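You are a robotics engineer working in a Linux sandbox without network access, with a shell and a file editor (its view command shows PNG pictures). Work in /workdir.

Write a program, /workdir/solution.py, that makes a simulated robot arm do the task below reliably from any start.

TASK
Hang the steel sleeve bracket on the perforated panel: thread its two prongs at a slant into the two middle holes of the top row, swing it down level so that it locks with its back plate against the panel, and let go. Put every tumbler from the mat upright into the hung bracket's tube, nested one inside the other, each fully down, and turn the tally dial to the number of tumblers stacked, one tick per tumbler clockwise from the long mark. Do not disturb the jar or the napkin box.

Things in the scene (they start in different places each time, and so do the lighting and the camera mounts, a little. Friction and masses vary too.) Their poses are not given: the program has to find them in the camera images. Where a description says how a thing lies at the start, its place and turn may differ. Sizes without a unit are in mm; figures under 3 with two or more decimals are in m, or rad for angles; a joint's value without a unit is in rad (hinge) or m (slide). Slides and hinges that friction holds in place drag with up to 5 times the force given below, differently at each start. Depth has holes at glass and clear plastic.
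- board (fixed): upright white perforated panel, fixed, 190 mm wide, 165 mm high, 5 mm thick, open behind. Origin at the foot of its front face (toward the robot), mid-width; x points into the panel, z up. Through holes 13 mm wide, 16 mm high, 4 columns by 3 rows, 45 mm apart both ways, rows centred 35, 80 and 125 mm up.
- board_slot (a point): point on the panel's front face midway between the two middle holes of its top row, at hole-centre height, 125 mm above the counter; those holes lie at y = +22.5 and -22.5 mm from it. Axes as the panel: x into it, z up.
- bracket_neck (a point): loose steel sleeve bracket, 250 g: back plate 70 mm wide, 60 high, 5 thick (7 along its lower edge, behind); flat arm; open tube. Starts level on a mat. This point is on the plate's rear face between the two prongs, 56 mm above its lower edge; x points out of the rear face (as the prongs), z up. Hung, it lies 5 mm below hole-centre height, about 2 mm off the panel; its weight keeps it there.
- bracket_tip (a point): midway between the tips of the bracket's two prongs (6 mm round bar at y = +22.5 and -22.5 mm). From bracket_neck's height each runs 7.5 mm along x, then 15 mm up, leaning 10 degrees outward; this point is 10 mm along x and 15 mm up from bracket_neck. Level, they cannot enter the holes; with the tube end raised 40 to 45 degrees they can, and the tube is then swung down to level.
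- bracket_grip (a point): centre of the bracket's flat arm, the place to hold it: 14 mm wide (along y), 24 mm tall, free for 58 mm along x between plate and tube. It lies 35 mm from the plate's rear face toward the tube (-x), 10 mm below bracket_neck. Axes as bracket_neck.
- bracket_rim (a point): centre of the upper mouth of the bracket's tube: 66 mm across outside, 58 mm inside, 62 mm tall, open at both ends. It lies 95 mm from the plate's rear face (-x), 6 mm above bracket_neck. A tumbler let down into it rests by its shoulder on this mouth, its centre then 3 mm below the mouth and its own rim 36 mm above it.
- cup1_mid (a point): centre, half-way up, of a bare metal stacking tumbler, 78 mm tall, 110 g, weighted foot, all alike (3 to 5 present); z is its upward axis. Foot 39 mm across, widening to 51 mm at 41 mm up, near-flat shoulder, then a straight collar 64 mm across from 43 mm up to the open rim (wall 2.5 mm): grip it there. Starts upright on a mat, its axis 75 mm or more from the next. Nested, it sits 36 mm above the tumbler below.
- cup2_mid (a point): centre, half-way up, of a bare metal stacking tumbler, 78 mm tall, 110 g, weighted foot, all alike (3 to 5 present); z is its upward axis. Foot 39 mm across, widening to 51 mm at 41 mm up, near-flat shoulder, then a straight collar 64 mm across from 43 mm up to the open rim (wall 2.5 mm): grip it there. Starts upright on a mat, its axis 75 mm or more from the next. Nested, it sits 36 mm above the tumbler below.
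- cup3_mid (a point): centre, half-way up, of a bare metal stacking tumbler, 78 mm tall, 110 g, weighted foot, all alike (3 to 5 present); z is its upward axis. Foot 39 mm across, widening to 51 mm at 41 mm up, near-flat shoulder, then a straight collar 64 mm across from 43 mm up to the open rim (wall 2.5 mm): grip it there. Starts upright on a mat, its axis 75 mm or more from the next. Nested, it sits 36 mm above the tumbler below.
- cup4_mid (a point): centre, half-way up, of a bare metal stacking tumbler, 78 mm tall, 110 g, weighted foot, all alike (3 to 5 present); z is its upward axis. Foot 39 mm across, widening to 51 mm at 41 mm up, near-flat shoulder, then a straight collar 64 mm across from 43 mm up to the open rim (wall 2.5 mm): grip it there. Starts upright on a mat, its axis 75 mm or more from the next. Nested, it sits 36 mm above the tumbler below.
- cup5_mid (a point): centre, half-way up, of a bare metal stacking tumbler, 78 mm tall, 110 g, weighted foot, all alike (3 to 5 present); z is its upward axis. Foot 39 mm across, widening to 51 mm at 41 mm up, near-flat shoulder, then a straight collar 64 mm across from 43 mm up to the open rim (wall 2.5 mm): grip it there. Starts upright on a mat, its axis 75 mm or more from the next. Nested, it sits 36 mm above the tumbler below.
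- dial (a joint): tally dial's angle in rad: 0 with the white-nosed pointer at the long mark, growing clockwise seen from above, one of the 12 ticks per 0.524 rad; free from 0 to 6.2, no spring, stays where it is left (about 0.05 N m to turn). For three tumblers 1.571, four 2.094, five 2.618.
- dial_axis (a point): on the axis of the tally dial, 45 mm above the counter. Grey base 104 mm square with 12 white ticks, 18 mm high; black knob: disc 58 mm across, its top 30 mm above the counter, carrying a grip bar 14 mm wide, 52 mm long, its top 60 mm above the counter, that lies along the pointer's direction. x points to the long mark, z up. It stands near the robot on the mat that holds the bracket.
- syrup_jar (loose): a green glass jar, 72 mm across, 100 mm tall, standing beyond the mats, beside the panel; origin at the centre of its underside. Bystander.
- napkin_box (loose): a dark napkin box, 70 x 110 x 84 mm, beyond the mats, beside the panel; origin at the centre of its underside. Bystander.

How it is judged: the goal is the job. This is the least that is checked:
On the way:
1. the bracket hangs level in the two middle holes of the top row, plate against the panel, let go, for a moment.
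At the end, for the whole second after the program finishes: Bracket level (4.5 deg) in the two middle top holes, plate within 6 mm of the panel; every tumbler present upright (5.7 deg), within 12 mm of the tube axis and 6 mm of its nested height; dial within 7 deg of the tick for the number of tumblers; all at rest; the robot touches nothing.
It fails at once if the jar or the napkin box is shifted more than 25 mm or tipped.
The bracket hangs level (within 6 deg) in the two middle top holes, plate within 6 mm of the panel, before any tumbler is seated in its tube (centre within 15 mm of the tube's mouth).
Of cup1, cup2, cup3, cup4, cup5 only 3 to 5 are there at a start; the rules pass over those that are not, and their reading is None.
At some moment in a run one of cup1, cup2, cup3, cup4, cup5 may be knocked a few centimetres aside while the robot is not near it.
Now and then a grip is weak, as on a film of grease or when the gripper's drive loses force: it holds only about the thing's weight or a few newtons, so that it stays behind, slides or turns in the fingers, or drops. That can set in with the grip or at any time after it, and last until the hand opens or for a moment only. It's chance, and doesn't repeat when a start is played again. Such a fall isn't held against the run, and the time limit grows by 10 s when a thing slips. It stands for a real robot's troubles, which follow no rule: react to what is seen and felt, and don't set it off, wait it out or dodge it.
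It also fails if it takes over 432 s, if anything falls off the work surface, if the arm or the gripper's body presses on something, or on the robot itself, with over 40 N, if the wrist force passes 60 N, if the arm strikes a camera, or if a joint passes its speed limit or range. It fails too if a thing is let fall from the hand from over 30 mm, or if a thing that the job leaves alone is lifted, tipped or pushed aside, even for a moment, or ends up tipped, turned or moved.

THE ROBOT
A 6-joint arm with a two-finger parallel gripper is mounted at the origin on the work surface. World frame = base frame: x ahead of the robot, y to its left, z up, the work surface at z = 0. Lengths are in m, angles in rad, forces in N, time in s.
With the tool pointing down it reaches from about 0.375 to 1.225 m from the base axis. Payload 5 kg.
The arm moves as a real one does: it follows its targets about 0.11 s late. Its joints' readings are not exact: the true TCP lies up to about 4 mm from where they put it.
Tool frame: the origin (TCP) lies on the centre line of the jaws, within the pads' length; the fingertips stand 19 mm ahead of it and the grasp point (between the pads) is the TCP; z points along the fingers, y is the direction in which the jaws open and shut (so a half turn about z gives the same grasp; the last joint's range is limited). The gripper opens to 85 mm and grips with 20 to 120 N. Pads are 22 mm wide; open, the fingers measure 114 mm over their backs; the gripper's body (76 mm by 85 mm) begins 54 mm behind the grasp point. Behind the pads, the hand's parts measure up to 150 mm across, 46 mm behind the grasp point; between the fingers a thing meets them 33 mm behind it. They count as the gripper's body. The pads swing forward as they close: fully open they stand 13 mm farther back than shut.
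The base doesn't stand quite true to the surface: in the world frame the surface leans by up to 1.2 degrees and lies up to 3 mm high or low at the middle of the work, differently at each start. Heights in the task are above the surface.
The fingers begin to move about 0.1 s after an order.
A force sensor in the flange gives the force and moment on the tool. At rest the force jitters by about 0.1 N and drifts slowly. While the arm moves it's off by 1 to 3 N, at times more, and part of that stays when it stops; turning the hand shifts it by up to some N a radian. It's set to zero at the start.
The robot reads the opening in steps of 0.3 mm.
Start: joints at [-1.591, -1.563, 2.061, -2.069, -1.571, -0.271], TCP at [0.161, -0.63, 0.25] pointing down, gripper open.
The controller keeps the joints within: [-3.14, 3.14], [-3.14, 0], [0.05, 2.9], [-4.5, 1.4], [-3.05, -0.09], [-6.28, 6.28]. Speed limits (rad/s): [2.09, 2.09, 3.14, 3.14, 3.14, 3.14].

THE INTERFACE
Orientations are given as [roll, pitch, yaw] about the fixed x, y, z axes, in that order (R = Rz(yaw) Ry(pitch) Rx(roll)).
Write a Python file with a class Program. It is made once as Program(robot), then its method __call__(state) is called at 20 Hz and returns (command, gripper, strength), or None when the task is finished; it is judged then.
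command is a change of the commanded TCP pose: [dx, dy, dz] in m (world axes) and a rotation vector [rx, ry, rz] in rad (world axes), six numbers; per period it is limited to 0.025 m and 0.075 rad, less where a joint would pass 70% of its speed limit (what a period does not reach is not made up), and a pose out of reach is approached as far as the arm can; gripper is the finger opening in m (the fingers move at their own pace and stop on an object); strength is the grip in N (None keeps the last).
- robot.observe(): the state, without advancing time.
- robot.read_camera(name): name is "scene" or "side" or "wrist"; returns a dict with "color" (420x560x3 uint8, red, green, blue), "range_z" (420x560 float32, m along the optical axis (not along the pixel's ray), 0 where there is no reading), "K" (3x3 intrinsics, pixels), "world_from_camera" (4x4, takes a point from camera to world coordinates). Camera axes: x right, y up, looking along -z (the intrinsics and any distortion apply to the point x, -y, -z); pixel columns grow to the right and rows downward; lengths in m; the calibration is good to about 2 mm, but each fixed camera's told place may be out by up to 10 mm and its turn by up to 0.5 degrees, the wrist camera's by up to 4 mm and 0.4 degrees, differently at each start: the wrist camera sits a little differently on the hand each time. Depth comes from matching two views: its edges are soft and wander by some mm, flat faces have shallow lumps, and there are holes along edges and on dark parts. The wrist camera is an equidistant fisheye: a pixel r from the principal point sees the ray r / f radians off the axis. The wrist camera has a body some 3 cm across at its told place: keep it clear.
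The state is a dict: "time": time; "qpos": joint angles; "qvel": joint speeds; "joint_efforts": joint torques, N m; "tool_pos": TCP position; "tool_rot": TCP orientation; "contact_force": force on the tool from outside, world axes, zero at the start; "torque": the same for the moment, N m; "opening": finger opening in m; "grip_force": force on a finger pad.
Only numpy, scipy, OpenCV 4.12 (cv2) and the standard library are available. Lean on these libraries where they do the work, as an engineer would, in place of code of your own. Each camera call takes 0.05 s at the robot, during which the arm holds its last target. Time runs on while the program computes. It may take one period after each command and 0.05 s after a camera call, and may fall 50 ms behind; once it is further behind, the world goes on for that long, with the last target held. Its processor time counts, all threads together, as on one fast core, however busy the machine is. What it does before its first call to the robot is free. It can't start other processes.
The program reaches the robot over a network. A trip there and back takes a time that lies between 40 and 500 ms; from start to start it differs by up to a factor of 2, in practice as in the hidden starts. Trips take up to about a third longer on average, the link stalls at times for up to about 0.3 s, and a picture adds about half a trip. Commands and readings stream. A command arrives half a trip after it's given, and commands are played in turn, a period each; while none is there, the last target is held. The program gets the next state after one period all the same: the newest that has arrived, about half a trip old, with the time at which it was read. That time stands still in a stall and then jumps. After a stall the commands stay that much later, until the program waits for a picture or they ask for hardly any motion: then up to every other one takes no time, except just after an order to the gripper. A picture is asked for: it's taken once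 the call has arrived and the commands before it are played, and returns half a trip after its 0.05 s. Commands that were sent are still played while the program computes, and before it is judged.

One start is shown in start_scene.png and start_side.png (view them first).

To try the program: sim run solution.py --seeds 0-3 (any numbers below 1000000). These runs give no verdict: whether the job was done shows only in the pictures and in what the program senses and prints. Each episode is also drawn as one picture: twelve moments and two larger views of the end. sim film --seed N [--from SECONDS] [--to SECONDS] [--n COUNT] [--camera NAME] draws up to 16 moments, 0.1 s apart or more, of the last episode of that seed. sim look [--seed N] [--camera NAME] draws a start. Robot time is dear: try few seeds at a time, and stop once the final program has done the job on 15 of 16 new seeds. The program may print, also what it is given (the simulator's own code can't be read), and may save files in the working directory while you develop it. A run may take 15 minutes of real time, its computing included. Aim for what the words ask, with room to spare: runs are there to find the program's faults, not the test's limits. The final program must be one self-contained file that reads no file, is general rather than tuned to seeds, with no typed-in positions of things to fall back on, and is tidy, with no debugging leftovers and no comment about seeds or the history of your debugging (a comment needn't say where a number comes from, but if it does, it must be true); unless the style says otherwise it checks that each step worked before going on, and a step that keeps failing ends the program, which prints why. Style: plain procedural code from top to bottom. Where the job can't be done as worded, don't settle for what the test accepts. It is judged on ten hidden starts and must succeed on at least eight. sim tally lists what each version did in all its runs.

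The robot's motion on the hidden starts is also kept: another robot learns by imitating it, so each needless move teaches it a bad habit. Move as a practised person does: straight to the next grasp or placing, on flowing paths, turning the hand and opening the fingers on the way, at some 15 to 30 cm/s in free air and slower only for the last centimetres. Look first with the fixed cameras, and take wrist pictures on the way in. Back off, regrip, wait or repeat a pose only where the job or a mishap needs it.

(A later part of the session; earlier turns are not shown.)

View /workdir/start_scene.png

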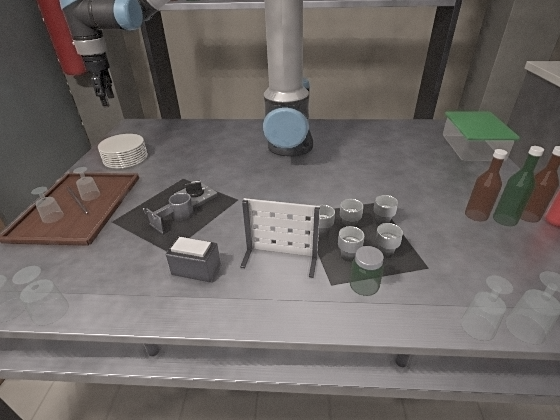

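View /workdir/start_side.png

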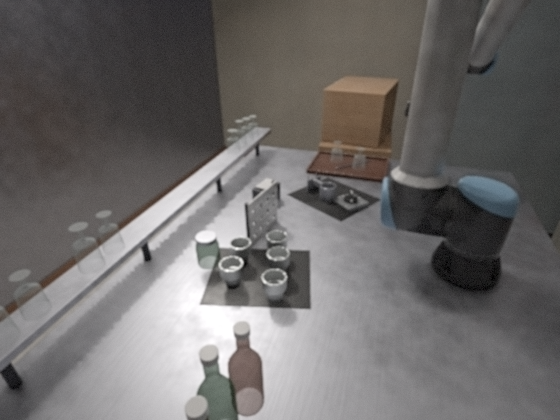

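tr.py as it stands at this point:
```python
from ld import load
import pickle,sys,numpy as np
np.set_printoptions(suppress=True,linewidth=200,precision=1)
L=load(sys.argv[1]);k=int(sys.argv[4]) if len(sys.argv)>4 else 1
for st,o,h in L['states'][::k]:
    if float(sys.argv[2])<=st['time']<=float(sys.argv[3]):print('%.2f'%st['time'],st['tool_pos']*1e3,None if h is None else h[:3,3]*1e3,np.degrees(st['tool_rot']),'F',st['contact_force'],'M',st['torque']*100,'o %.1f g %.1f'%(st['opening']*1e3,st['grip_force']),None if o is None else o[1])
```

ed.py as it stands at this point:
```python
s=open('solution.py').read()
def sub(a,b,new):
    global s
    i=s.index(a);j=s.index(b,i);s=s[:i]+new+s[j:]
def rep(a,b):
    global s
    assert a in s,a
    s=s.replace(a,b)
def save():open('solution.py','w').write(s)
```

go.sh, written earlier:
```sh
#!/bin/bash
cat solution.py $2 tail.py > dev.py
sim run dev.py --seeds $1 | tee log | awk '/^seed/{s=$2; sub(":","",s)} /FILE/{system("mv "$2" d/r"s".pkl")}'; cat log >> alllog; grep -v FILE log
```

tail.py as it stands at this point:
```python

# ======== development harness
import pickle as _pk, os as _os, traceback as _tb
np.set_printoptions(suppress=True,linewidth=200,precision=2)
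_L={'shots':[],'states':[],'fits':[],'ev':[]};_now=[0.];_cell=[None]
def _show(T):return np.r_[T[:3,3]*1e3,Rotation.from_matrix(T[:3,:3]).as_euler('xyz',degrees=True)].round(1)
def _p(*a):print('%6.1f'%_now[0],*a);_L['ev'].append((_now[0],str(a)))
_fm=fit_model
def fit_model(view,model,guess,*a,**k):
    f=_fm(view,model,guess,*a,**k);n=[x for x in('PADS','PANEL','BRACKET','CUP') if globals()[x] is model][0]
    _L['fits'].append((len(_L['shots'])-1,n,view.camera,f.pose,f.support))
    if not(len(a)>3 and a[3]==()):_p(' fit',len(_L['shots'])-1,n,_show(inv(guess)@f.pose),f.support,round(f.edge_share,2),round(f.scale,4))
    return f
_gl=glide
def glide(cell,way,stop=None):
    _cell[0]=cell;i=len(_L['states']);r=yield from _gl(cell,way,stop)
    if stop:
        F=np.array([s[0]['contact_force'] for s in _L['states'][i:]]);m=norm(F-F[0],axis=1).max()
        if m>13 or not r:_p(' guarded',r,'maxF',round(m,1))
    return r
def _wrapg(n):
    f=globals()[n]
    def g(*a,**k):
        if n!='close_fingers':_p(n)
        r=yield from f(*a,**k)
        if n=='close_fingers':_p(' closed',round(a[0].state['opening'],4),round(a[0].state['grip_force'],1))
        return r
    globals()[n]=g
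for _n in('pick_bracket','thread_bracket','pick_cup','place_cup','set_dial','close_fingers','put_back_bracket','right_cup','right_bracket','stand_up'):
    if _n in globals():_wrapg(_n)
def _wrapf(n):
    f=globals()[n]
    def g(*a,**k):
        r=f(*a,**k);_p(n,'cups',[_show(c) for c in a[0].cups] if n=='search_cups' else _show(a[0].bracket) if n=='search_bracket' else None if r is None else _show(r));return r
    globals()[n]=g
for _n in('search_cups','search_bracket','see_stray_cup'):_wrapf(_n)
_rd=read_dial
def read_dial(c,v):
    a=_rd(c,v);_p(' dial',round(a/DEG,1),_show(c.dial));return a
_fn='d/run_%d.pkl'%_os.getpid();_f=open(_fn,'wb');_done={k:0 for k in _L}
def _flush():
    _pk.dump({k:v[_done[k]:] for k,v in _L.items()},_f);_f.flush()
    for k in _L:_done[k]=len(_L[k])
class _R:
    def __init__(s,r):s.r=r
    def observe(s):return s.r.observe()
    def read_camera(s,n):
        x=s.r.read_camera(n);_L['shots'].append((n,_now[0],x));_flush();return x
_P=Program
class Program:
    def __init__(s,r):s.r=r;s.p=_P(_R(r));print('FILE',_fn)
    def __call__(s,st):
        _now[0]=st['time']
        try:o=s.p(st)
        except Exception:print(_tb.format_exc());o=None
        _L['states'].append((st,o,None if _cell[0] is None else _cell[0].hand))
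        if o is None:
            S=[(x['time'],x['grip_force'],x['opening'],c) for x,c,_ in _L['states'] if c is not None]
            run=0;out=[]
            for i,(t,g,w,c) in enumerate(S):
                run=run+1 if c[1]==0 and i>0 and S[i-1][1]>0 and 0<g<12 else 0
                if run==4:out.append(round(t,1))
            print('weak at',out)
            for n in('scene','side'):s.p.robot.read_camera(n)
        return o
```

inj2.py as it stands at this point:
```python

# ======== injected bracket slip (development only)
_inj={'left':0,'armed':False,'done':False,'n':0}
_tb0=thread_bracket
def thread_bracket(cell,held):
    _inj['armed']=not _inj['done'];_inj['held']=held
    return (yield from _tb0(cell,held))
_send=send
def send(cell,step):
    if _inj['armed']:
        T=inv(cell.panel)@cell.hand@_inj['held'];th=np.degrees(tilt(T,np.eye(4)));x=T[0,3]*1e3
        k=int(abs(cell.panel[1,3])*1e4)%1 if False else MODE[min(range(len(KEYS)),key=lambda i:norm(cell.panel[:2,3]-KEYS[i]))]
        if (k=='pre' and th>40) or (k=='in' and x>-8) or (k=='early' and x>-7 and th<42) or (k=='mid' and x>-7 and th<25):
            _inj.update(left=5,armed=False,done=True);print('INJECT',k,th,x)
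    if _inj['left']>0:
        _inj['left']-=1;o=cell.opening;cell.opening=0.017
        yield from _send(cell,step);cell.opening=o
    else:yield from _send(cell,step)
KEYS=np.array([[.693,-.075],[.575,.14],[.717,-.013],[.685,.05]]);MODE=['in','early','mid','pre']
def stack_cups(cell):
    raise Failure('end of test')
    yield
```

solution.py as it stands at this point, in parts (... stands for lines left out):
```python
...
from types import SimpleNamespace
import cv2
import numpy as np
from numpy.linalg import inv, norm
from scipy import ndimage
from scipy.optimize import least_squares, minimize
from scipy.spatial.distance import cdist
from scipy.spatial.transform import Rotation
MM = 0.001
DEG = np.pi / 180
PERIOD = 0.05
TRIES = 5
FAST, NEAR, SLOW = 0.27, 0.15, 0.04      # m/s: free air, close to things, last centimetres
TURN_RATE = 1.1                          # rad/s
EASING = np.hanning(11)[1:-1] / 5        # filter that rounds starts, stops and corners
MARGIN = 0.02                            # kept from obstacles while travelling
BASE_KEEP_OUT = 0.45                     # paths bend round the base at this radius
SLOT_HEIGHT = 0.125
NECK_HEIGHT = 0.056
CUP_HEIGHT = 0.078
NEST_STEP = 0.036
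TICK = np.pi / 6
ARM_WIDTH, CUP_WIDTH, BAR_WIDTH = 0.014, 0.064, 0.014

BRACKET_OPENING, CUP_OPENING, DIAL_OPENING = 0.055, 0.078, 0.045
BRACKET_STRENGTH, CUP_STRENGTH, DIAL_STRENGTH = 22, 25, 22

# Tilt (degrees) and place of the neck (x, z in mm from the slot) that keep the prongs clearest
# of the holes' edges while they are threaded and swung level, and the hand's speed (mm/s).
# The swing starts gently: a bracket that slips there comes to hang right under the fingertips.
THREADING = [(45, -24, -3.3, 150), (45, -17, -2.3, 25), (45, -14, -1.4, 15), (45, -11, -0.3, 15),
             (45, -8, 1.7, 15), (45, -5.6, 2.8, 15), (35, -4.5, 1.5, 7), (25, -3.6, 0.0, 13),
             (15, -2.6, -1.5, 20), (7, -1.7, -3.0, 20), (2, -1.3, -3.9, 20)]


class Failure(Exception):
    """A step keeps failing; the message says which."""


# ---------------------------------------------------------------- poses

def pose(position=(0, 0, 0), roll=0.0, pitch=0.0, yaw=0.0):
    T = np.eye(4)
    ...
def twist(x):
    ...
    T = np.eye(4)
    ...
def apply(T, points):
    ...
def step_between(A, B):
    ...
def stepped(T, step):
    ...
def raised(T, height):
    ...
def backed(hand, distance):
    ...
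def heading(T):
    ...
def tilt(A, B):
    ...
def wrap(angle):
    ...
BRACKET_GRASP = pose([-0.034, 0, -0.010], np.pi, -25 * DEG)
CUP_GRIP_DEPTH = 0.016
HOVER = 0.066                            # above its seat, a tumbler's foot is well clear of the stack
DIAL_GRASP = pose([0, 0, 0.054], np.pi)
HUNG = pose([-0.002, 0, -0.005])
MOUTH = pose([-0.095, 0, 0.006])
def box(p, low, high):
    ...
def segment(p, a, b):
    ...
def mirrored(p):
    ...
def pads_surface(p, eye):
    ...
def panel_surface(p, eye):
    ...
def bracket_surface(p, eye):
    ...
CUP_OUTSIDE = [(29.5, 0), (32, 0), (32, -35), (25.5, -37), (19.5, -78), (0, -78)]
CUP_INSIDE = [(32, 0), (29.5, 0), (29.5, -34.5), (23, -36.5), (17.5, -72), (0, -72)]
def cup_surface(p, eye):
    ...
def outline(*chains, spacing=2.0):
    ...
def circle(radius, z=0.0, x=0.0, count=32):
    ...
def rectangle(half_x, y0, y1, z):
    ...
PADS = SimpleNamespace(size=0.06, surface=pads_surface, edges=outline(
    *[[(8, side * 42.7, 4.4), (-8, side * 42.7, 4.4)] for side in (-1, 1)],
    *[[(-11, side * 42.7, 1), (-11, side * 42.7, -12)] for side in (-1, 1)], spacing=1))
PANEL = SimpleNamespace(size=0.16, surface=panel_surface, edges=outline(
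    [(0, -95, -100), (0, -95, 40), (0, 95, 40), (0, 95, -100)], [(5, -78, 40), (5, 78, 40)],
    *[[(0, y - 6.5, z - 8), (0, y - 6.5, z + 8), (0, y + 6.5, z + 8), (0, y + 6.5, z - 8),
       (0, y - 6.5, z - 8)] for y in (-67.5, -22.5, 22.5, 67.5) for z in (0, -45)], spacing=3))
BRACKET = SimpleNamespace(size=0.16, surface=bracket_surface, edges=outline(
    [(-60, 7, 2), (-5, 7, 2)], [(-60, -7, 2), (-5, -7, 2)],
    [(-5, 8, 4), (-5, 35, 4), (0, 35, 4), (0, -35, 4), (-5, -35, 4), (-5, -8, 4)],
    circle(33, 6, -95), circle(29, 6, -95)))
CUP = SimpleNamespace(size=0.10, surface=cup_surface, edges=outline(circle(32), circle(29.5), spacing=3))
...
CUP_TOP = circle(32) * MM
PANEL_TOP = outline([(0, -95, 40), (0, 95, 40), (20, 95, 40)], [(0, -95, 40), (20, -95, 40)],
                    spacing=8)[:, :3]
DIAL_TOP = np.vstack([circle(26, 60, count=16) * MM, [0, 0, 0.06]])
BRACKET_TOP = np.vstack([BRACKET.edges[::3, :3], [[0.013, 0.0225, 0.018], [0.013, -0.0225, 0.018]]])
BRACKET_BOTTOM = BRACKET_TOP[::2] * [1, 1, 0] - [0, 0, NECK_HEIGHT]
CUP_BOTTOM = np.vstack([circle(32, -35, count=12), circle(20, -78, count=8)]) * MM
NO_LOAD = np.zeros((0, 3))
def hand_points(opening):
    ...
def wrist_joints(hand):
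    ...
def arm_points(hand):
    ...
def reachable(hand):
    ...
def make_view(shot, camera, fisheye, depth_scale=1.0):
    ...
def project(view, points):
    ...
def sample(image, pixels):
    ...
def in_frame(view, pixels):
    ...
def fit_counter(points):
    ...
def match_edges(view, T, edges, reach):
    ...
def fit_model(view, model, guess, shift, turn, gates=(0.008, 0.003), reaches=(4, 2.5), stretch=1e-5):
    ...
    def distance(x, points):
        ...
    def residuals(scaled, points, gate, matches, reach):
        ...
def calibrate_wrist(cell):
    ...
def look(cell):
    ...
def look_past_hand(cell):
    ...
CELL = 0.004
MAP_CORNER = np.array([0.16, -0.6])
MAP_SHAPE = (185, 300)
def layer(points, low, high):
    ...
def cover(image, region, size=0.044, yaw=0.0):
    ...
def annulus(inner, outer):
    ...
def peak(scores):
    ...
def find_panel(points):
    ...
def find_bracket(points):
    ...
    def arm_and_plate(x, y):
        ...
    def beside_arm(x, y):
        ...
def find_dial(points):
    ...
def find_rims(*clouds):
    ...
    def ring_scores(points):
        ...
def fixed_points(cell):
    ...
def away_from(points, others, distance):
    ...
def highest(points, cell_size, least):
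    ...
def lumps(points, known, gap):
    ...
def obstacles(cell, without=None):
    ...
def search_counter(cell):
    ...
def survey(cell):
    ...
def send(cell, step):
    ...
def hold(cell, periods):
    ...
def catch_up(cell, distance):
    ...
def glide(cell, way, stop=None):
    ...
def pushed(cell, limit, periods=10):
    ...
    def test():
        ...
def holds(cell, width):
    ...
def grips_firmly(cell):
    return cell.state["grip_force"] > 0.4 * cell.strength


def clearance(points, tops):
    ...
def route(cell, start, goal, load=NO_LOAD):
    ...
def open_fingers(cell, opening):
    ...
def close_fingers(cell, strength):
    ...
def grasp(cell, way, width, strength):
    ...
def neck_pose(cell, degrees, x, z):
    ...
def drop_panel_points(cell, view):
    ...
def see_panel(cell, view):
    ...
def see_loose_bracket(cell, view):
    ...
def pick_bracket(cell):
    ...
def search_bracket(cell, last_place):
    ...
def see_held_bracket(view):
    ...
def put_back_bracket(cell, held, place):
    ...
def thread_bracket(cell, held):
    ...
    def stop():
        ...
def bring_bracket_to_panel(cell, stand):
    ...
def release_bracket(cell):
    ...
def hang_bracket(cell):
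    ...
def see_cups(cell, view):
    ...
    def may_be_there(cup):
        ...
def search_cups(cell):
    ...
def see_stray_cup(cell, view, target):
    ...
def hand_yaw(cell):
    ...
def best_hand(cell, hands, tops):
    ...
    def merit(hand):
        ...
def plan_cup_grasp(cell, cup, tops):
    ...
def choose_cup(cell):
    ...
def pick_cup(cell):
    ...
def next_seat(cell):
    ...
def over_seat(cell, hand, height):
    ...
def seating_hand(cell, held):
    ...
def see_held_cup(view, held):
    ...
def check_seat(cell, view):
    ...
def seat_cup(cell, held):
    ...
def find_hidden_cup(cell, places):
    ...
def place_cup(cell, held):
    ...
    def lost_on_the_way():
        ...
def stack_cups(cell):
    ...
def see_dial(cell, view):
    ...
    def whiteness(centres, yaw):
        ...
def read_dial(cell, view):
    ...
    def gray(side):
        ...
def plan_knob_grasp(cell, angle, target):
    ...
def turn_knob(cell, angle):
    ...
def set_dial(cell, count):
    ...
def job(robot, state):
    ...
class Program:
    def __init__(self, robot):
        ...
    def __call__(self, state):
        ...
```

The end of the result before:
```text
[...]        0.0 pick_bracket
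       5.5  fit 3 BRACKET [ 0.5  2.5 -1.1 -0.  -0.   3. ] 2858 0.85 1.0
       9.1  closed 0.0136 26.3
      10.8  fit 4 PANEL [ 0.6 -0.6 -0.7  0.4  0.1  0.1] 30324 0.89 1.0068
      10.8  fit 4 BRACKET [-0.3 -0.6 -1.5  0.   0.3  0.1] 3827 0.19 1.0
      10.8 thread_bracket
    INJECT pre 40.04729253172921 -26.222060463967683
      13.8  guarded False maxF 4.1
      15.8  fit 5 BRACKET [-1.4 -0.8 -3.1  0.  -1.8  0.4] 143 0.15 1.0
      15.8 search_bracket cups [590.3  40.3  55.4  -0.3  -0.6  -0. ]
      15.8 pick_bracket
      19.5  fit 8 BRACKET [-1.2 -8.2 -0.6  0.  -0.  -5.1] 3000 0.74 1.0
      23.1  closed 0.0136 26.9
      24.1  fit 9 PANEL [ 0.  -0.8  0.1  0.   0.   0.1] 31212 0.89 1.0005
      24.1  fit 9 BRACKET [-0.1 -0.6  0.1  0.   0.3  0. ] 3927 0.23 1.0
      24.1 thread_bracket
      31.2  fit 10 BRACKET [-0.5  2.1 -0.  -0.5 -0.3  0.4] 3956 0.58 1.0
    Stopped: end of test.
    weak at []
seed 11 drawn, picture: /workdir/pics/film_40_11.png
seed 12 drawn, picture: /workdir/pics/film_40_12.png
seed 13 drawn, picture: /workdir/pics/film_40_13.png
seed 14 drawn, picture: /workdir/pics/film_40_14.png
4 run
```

```bash
cd /workdir; sed -i "s/        if o is None:$/        if len(_L['states'])%2==0:_flush()\n        if o is None:/" tail.py; ./go.sh 12-13 inj2.py | grep -E "seed|INJ|guard"; python3 tr.py 12 13.8 16; echo; python3 tr.py 13 14.6 17; sim film --seed 13 --from 14.9 --to 15.9 --n 9 --camera side
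```

```text
seed 12: stopped at 15.13 s: the force at the wrist passed 60 N (15.13 s, 0.75 s of it while the program computed)
    INJECT early 41.53222839226792 -5.107101368670077
      14.8  guarded False maxF 9.8
seed 13: stopped at 15.87 s: the force at the wrist passed 60 N (15.87 s, 0.75 s of it while the program computed)
    INJECT mid 24.80098412732719 -3.489831338333249
      15.5  guarded False maxF 5.9
seed 12 drawn, picture: /workdir/pics/film_42_12.png
seed 13 drawn, picture: /workdir/pics/film_42_13.png
13.82 [526.2 135.3 141.7] [529.7 135.  141.9] [180.   19.8  -5.6] F [ 0.6 -1.8 -2.2] M [ -5.1 -95.1  -5.7] o 13.6 g 26.3 0.0
13.88 [526.8 135.2 142.1] [529.6 135.  141.5] [180.   19.8  -5.6] F [ 1.1 -1.4 -2.3] M [ -4.4 -96.   -6.4] o 13.6 g 26.3 0.0
13.93 [527.4 135.2 142.4] [529.5 135.  141.2] [180.   19.8  -5.6] F [ 0.5 -0.8 -2.1] M [ -4.6 -95.7  -6.6] o 13.6 g 26.3 0.017
13.97 [528.1 135.1 142.8] [529.4 135.  140.8] [180.   19.7  -5.6] F [ 1.2 -1.5 -3.1] M [ -4.3 -95.3  -6.3] o 13.6 g 26.3 0.017
14.03 [528.6 135.1 143. ] [529.4 135.  140.5] [180.   19.7  -5.6] F [ 1.4 -1.7 -2.6] M [ -4.7 -96.   -5.6] o 13.6 g 26.3 0.017
14.03 [528.7 135.  143.1] [529.3 135.  140.2] [180.   19.6  -5.6] F [ 0.8 -1.6 -2.8] M [ -5.2 -95.   -5.7] o 13.6 g 26.3 0.017
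14.03 [528.7 135.  143.1] [529.2 135.  139.8] [180.   19.6  -5.6] F [ 0.8 -1.6 -2.8] M [ -5.2 -95.   -5.7] o 13.6 g 26.3 0.017
14.08 [529.2 135.  143.2] [529.1 135.  139.5] [180.   19.5  -5.6] F [ 1.8 -1.6 -2.8] M [ -4.  -94.1  -6. ] o 13.6 g 26.3 0.0
14.13 [529.5 135.  143.2] [529.  135.  139.1] [180.   19.2  -5.6] F [ 1.6 -1.8 -2.7] M [ -4.1 -94.6  -6.2] o 13.6 g 26.3 0.0
14.24 [529.7 135.  142.8] [529.  135.  138.8] [180.   18.5  -5.6] F [ 1.6 -1.8 -2.8] M [ -4.7 -90.   -6.4] o 13.6 g 26.3 0.0
14.29 [529.7 135.  142.5] [528.9 135.  138.4] [180.   18.   -5.6] F [ 1.3 -1.9 -2.4] M [ -3.9 -87.6  -5.1] o 13.6 g 26.3 0.0
14.37 [529.6 135.  142. ] [528.8 135.  138.1] [180.   17.3  -5.6] F [ 1.1 -2.3 -2.5] M [ -4.2 -83.1  -6.3] o 13.6 g 26.3 0.0
14.42 [529.5 135.  141.7] [528.7 135.1 137.7] [180.   16.8  -5.6] F [ 0.8 -1.8 -2.8] M [ -2.5 -81.2  -6.1] o 13.6 g 26.3 0.0
14.47 [529.4 135.  141.3] [528.7 135.1 137.3] [180.   16.3  -5.6] F [ 0.7 -1.4 -0.8] M [ -1.  -58.9  -6.3] o 14.1 g 1.2 0.0
14.53 [529.4 135.  141.1] [528.6 135.1 136.9] [180.   15.8  -5.6] F [ 0.6 -1.   0.2] M [  1.4 -52.3  -6.5] o 16.9 g 0.0 0.0
14.57 [529.4 135.  140.8] [528.5 135.1 136.4] [180.   15.3  -5.6] F [ 0.9 -1.2 -0. ] M [ -0.1 -48.9  -5.9] o 16.9 g 0.0 0.0
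14.62 [529.4 135.  140.5] [528.4 135.1 135.8] [180.   14.8  -5.6] F [ 1.  -1.3 -0.1] M [  1.8 -47.   -7.2] o 16.9 g 0.0 0.0
14.68 [529.3 135.  140.1] [528.4 135.1 135.2] [180.   14.3  -5.6] F [ 1.2 -1.1 -0. ] M [  0.9 -44.   -8. ] o 17.1 g 0.0 0.0
14.72 [529.2 135.  139.8] [528.3 135.1 134.6] [180.   13.8  -5.6] F [ 1.6 -0.7  0.1] M [  2.3 -43.2  -6.8] o 16.6 g 0.0 0.0
14.78 [529.1 135.  139.4] [528.2 135.1 134. ] [180.   13.2  -5.6] F [-2.5 -2.5  7.4] M [-10.6  94.3  -2.8] o 11.4 g 21.6 0.0
14.83 [529.  135.  139.2] [528.2 135.1 134. ] [180.   12.7  -5.6] F [-4.7 -1.7 12.7] M [  1.2 207.3  -2.6] o 11.4 g 23.0 0.078
14.87 [529. 135. 139.] [528.2 135.1 134. ] [180.   12.4  -5.6] F [-7.6 -1.6 16.1] M [  2.8 286.2  -1.7] o 11.4 g 24.2 0.078

14.61 [682.2 -22.5 136.8] [681.5 -22.5 126.9] [-179.2   10.4    7.9] F [ 5.1 -5.3 -2.8] M [  6.2 -48.6  14.8] o 13.6 g 26.4 0.017
14.67 [682.1 -22.5 136.2] [681.6 -22.4 125.9] [-179.2    9.6    7.9] F [ 4.6 -4.6 -2.4] M [  5.1 -43.8  14.6] o 13.6 g 26.4 0.017
14.72 [682.  -22.5 135.6] [681.6 -22.4 124.9] [-179.2    8.8    7.9] F [ 4.2 -4.4 -2.4] M [  4.3 -40.2  15.9] o 13.6 g 26.4 0.017
14.77 [681.9 -22.5 135. ] [681.7 -22.4 123.9] [-179.2    8.     7.9] F [ 4.2 -4.3 -1.5] M [  3.1 -34.7  14.8] o 13.6 g 26.4 0.0
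14.78 [681.9 -22.5 134.8] [681.7 -22.4 122.9] [-179.2    7.7    7.9] F [ 4.8 -4.8 -2.2] M [  3.5 -34.3  15.8] o 13.6 g 26.4 0.0
14.83 [681.8 -22.5 134.1] [681.8 -22.3 122. ] [-179.2    6.8    7.9] F [ 3.6 -5.  -1.6] M [  2.6 -30.2  14.2] o 13.6 g 26.4 0.0
14.88 [681.7 -22.5 133.5] [682.  -22.3 121. ] [-179.2    6.     7.8] F [ 3.4 -5.  -2.4] M [  2.4 -26.1  14.1] o 13.6 g 26.4 0.0
14.93 [681.7 -22.5 132.8] [682.1 -22.3 120. ] [-179.2    5.1    7.8] F [ 3.7 -5.1 -1.7] M [  1.1 -23.3  14.4] o 13.6 g 26.4 0.0
15.02 [681.5 -22.5 131.7] [682.3 -22.2 119. ] [-179.2    3.6    7.8] F [ 4.5 -4.8 -2.2] M [ -0.1 -16.2  13.7] o 13.6 g 26.4 0.0
15.07 [681.5 -22.5 131.1] [682.4 -22.2 118. ] [-179.2    2.7    7.8] F [ 3.4 -5.1 -2. ] M [ -0.8 -12.5  14.5] o 13.6 g 26.4 0.0
15.10 [681.5 -22.5 130.6] [682.6 -22.2 117. ] [-179.2    2.1    7.8] F [ 2.8 -5.  -1.6] M [-1.  -8.8 14.5] o 13.6 g 26.4 0.0
15.14 [681.5 -22.5 129.9] [682.8 -22.1 116. ] [-179.2    1.2    7.8] F [ 4.1 -4.1 -1.7] M [-2.6 -7.  13.9] o 13.6 g 26.4 0.0
15.19 [681.4 -22.5 129.1] [683.  -22.1 115.1] [-179.2    0.2    7.8] F [ 2.4 -5.  -0.2] M [-3.   3.2 13.7] o 15.0 g 0.0 0.0
15.24 [681.6 -22.5 128.4] [683.2 -22.  114.2] [-179.2   -1.     7.7] F [ 3.6 -4.1  1.3] M [-4.6  3.2 13.5] o 16.9 g 0.0 0.0
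15.30 [681.7 -22.5 127.4] [683.4 -22.  113.4] [-179.2   -2.4    7.7] F [ 3.5 -4.5  1.1] M [-5.4  9.3 15. ] o 16.9 g 0.0 0.0
15.35 [681.7 -22.5 126.4] [683.5 -22.  112.7] [-179.2   -3.7    7.7] F [ 2.6 -4.6  1.3] M [-6.8 14.  15.2] o 16.9 g 0.0 0.0
15.40 [681.7 -22.5 125.4] [683.6 -22.  112.3] [-179.2   -5.     7.7] F [ 3.  -3.7  0.5] M [-7.9 19.3 14.2] o 16.9 g 0.0 0.0
15.47 [681.8 -22.5 124.1] [683.6 -22.  112.3] [-179.2   -6.7    7.7] F [-17.1  -4.5  24.2] M [ 37.8 539.5  37.1] o 13.3 g 25.1 0.078
15.52 [681.8 -22.5 123.6] [683.6 -22.  112.3] [-179.2   -8.     7.6] F [-20.6  -2.5  32.8] M [ 57.2 559.2  41.9] o 13.3 g 26.4 0.078
15.57 [682.2 -22.5 123. ] [683.6 -22.  112.3] [-179.3   -9.3    7.6] F [-24.8  -2.2  39.9] M [108.3 608.1  57. ] o 13.3 g 27.8 0.078
15.60 [682.4 -22.5 122.6] [683.6 -22.  112.3] [-179.3  -10.2    7.6] F [-24.3  -1.4  40.9] M [129.3 567.5  62.7] o 13.3 g 28.2 0.078
picture: /workdir/pics/part_4_13.png
```

```bash
cd /workdir; python3 - <<'E'
from ed import *
sub("# The swing starts gently","class Failure",'''THREADING = [(45, -24, -3.3, 150), (45, -17, -2.3, 30), (45, -14, -1.4, 20), (45, -11, -0.3, 20),
             (45, -8, 1.7, 20), (45, -5.6, 2.8, 15), (35, -4.5, 1.5, 30), (25, -3.6, 0.0, 35),
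             (15, -2.6, -1.5, 35), (7, -1.7, -3.0, 35), (2, -1.3, -3.9, 30)]


''')
rep("BRACKET_STRENGTH, CUP_STRENGTH, DIAL_STRENGTH = 22, 25, 22","# Light grips let a thing slide in the fingers before the wrist is overloaded.\nBRACKET_STRENGTH, CUP_STRENGTH, DIAL_STRENGTH = 25, 20, 22")
rep("> 0.4 * cell.strength","> 0.6 * cell.strength")
save()
E
cat > inj3.py <<'E'

# ======== pretend the tumbler sits 12 mm lower in the hand (development only)
_shc=see_held_cup;_k=[0]
def see_held_cup(v,h):
    r=_shc(v,h);_k[0]+=1
    return r@pose([0,0,0.012]) if _k[0] in(1,) else r
_pk0=pick_cup
def pick_cup(cell):
    if cell.stack:raise Failure('end of test')
    return (yield from _pk0(cell))
E
./go.sh 14-15 inj3.py
```

```text
seed 14: stopped at 15.19 s: the force at the wrist passed 60 N (15.19 s, 1.14 s of it while the program computed)
  peaks (forces smoothed over 0.04 s; joint_speed as a share of its limit): {'wrist_N': 61.49, 'joint_speed': 0.31}
  printed:
       0.0  fit 2 PADS [-1.1  0.7 -0.2  0.   0.   0. ] 1823 1.0 1.0018
       0.0 pick_bracket
       5.5  fit 3 BRACKET [ 0.6  2.3 -1.2 -0.  -0.   2.9] 2912 0.86 1.0
       9.1  closed 0.0136 28.9
      10.8  fit 4 PANEL [ 0.5 -0.7 -0.5  0.3  0.   0.1] 30576 0.89 1.0068
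      10.8  fit 4 BRACKET [ 2.  -0.4  0.9 -0.   7.1  0.1] 1760 0.17 1.0
      10.8  fit 4 BRACKET [ 2.2  1.2 -4.   0.   2.2  0. ] 1902 0.16 1.0
      10.8  fit 4 BRACKET [ 0.7  0.4  3.7  0.  -0.6  0. ] 1922 0.13 1.0
      10.8  fit 4 BRACKET [ 1.7  0.3 -2.4 -0.  10.1 -0.1] 1829 0.14 1.0
      10.8  fit 4 BRACKET [-8.4  0.4 -2.1  0.1 -1.  -0. ] 1633 0.12 1.0
      10.8  fit 4 BRACKET [-2.   0.6 -5.2  0.   2.3 -0. ] 435 0.13 1.0
      10.8  fit 4 BRACKET [ 4.1  0.6 -3.9  0.  -2.3 -0. ] 231 0.11 1.0
      10.8 put_back_bracket
seed 15: stopped at 25.72 s: the force at the wrist passed 60 N (25.72 s, 1.12 s of it while the program computed)
  peaks (forces smoothed over 0.04 s; joint_speed as a share of its limit): {'wrist_N': 60.57, 'joint_speed': 0.44}
  printed:
       0.0  fit 2 PADS [ 1.1 -3.8 -2.   0.   0.   0. ] 1593 1.0 1.0006
       0.0 pick_bracket
       5.2  fit 3 BRACKET [ 1.4 -7.5 -0.7 -0.   0.  -4.5] 3138 0.88 1.0
       8.7  closed 0.0136 29.2
      10.9  fit 4 PANEL [ 0.1  0.8 -0.6  0.1  0.1  0. ] 33600 0.96 1.0015
      10.9  fit 4 BRACKET [ 1.4 -0.6  0.6  0.   0.   0.1] 4348 0.21 1.0
      10.9 thread_bracket
      16.4  fit 5 BRACKET [-1.1  1.5  0.5  0.1 -0.3  0.1] 4250 0.68 1.0
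      16.4 pick_cup
      21.4  closed 0.0645 21.6
      21.4 place_cup
      23.2  fit 7 CUP [ 0.8 -0.8 -0.5 -0.2 -0.1  0. ] 14646 0.27 1.0
seed 14 drawn, picture: /workdir/pics/film_44_14.png
seed 15 drawn, picture: /workdir/pics/film_44_15.png
2 run
```

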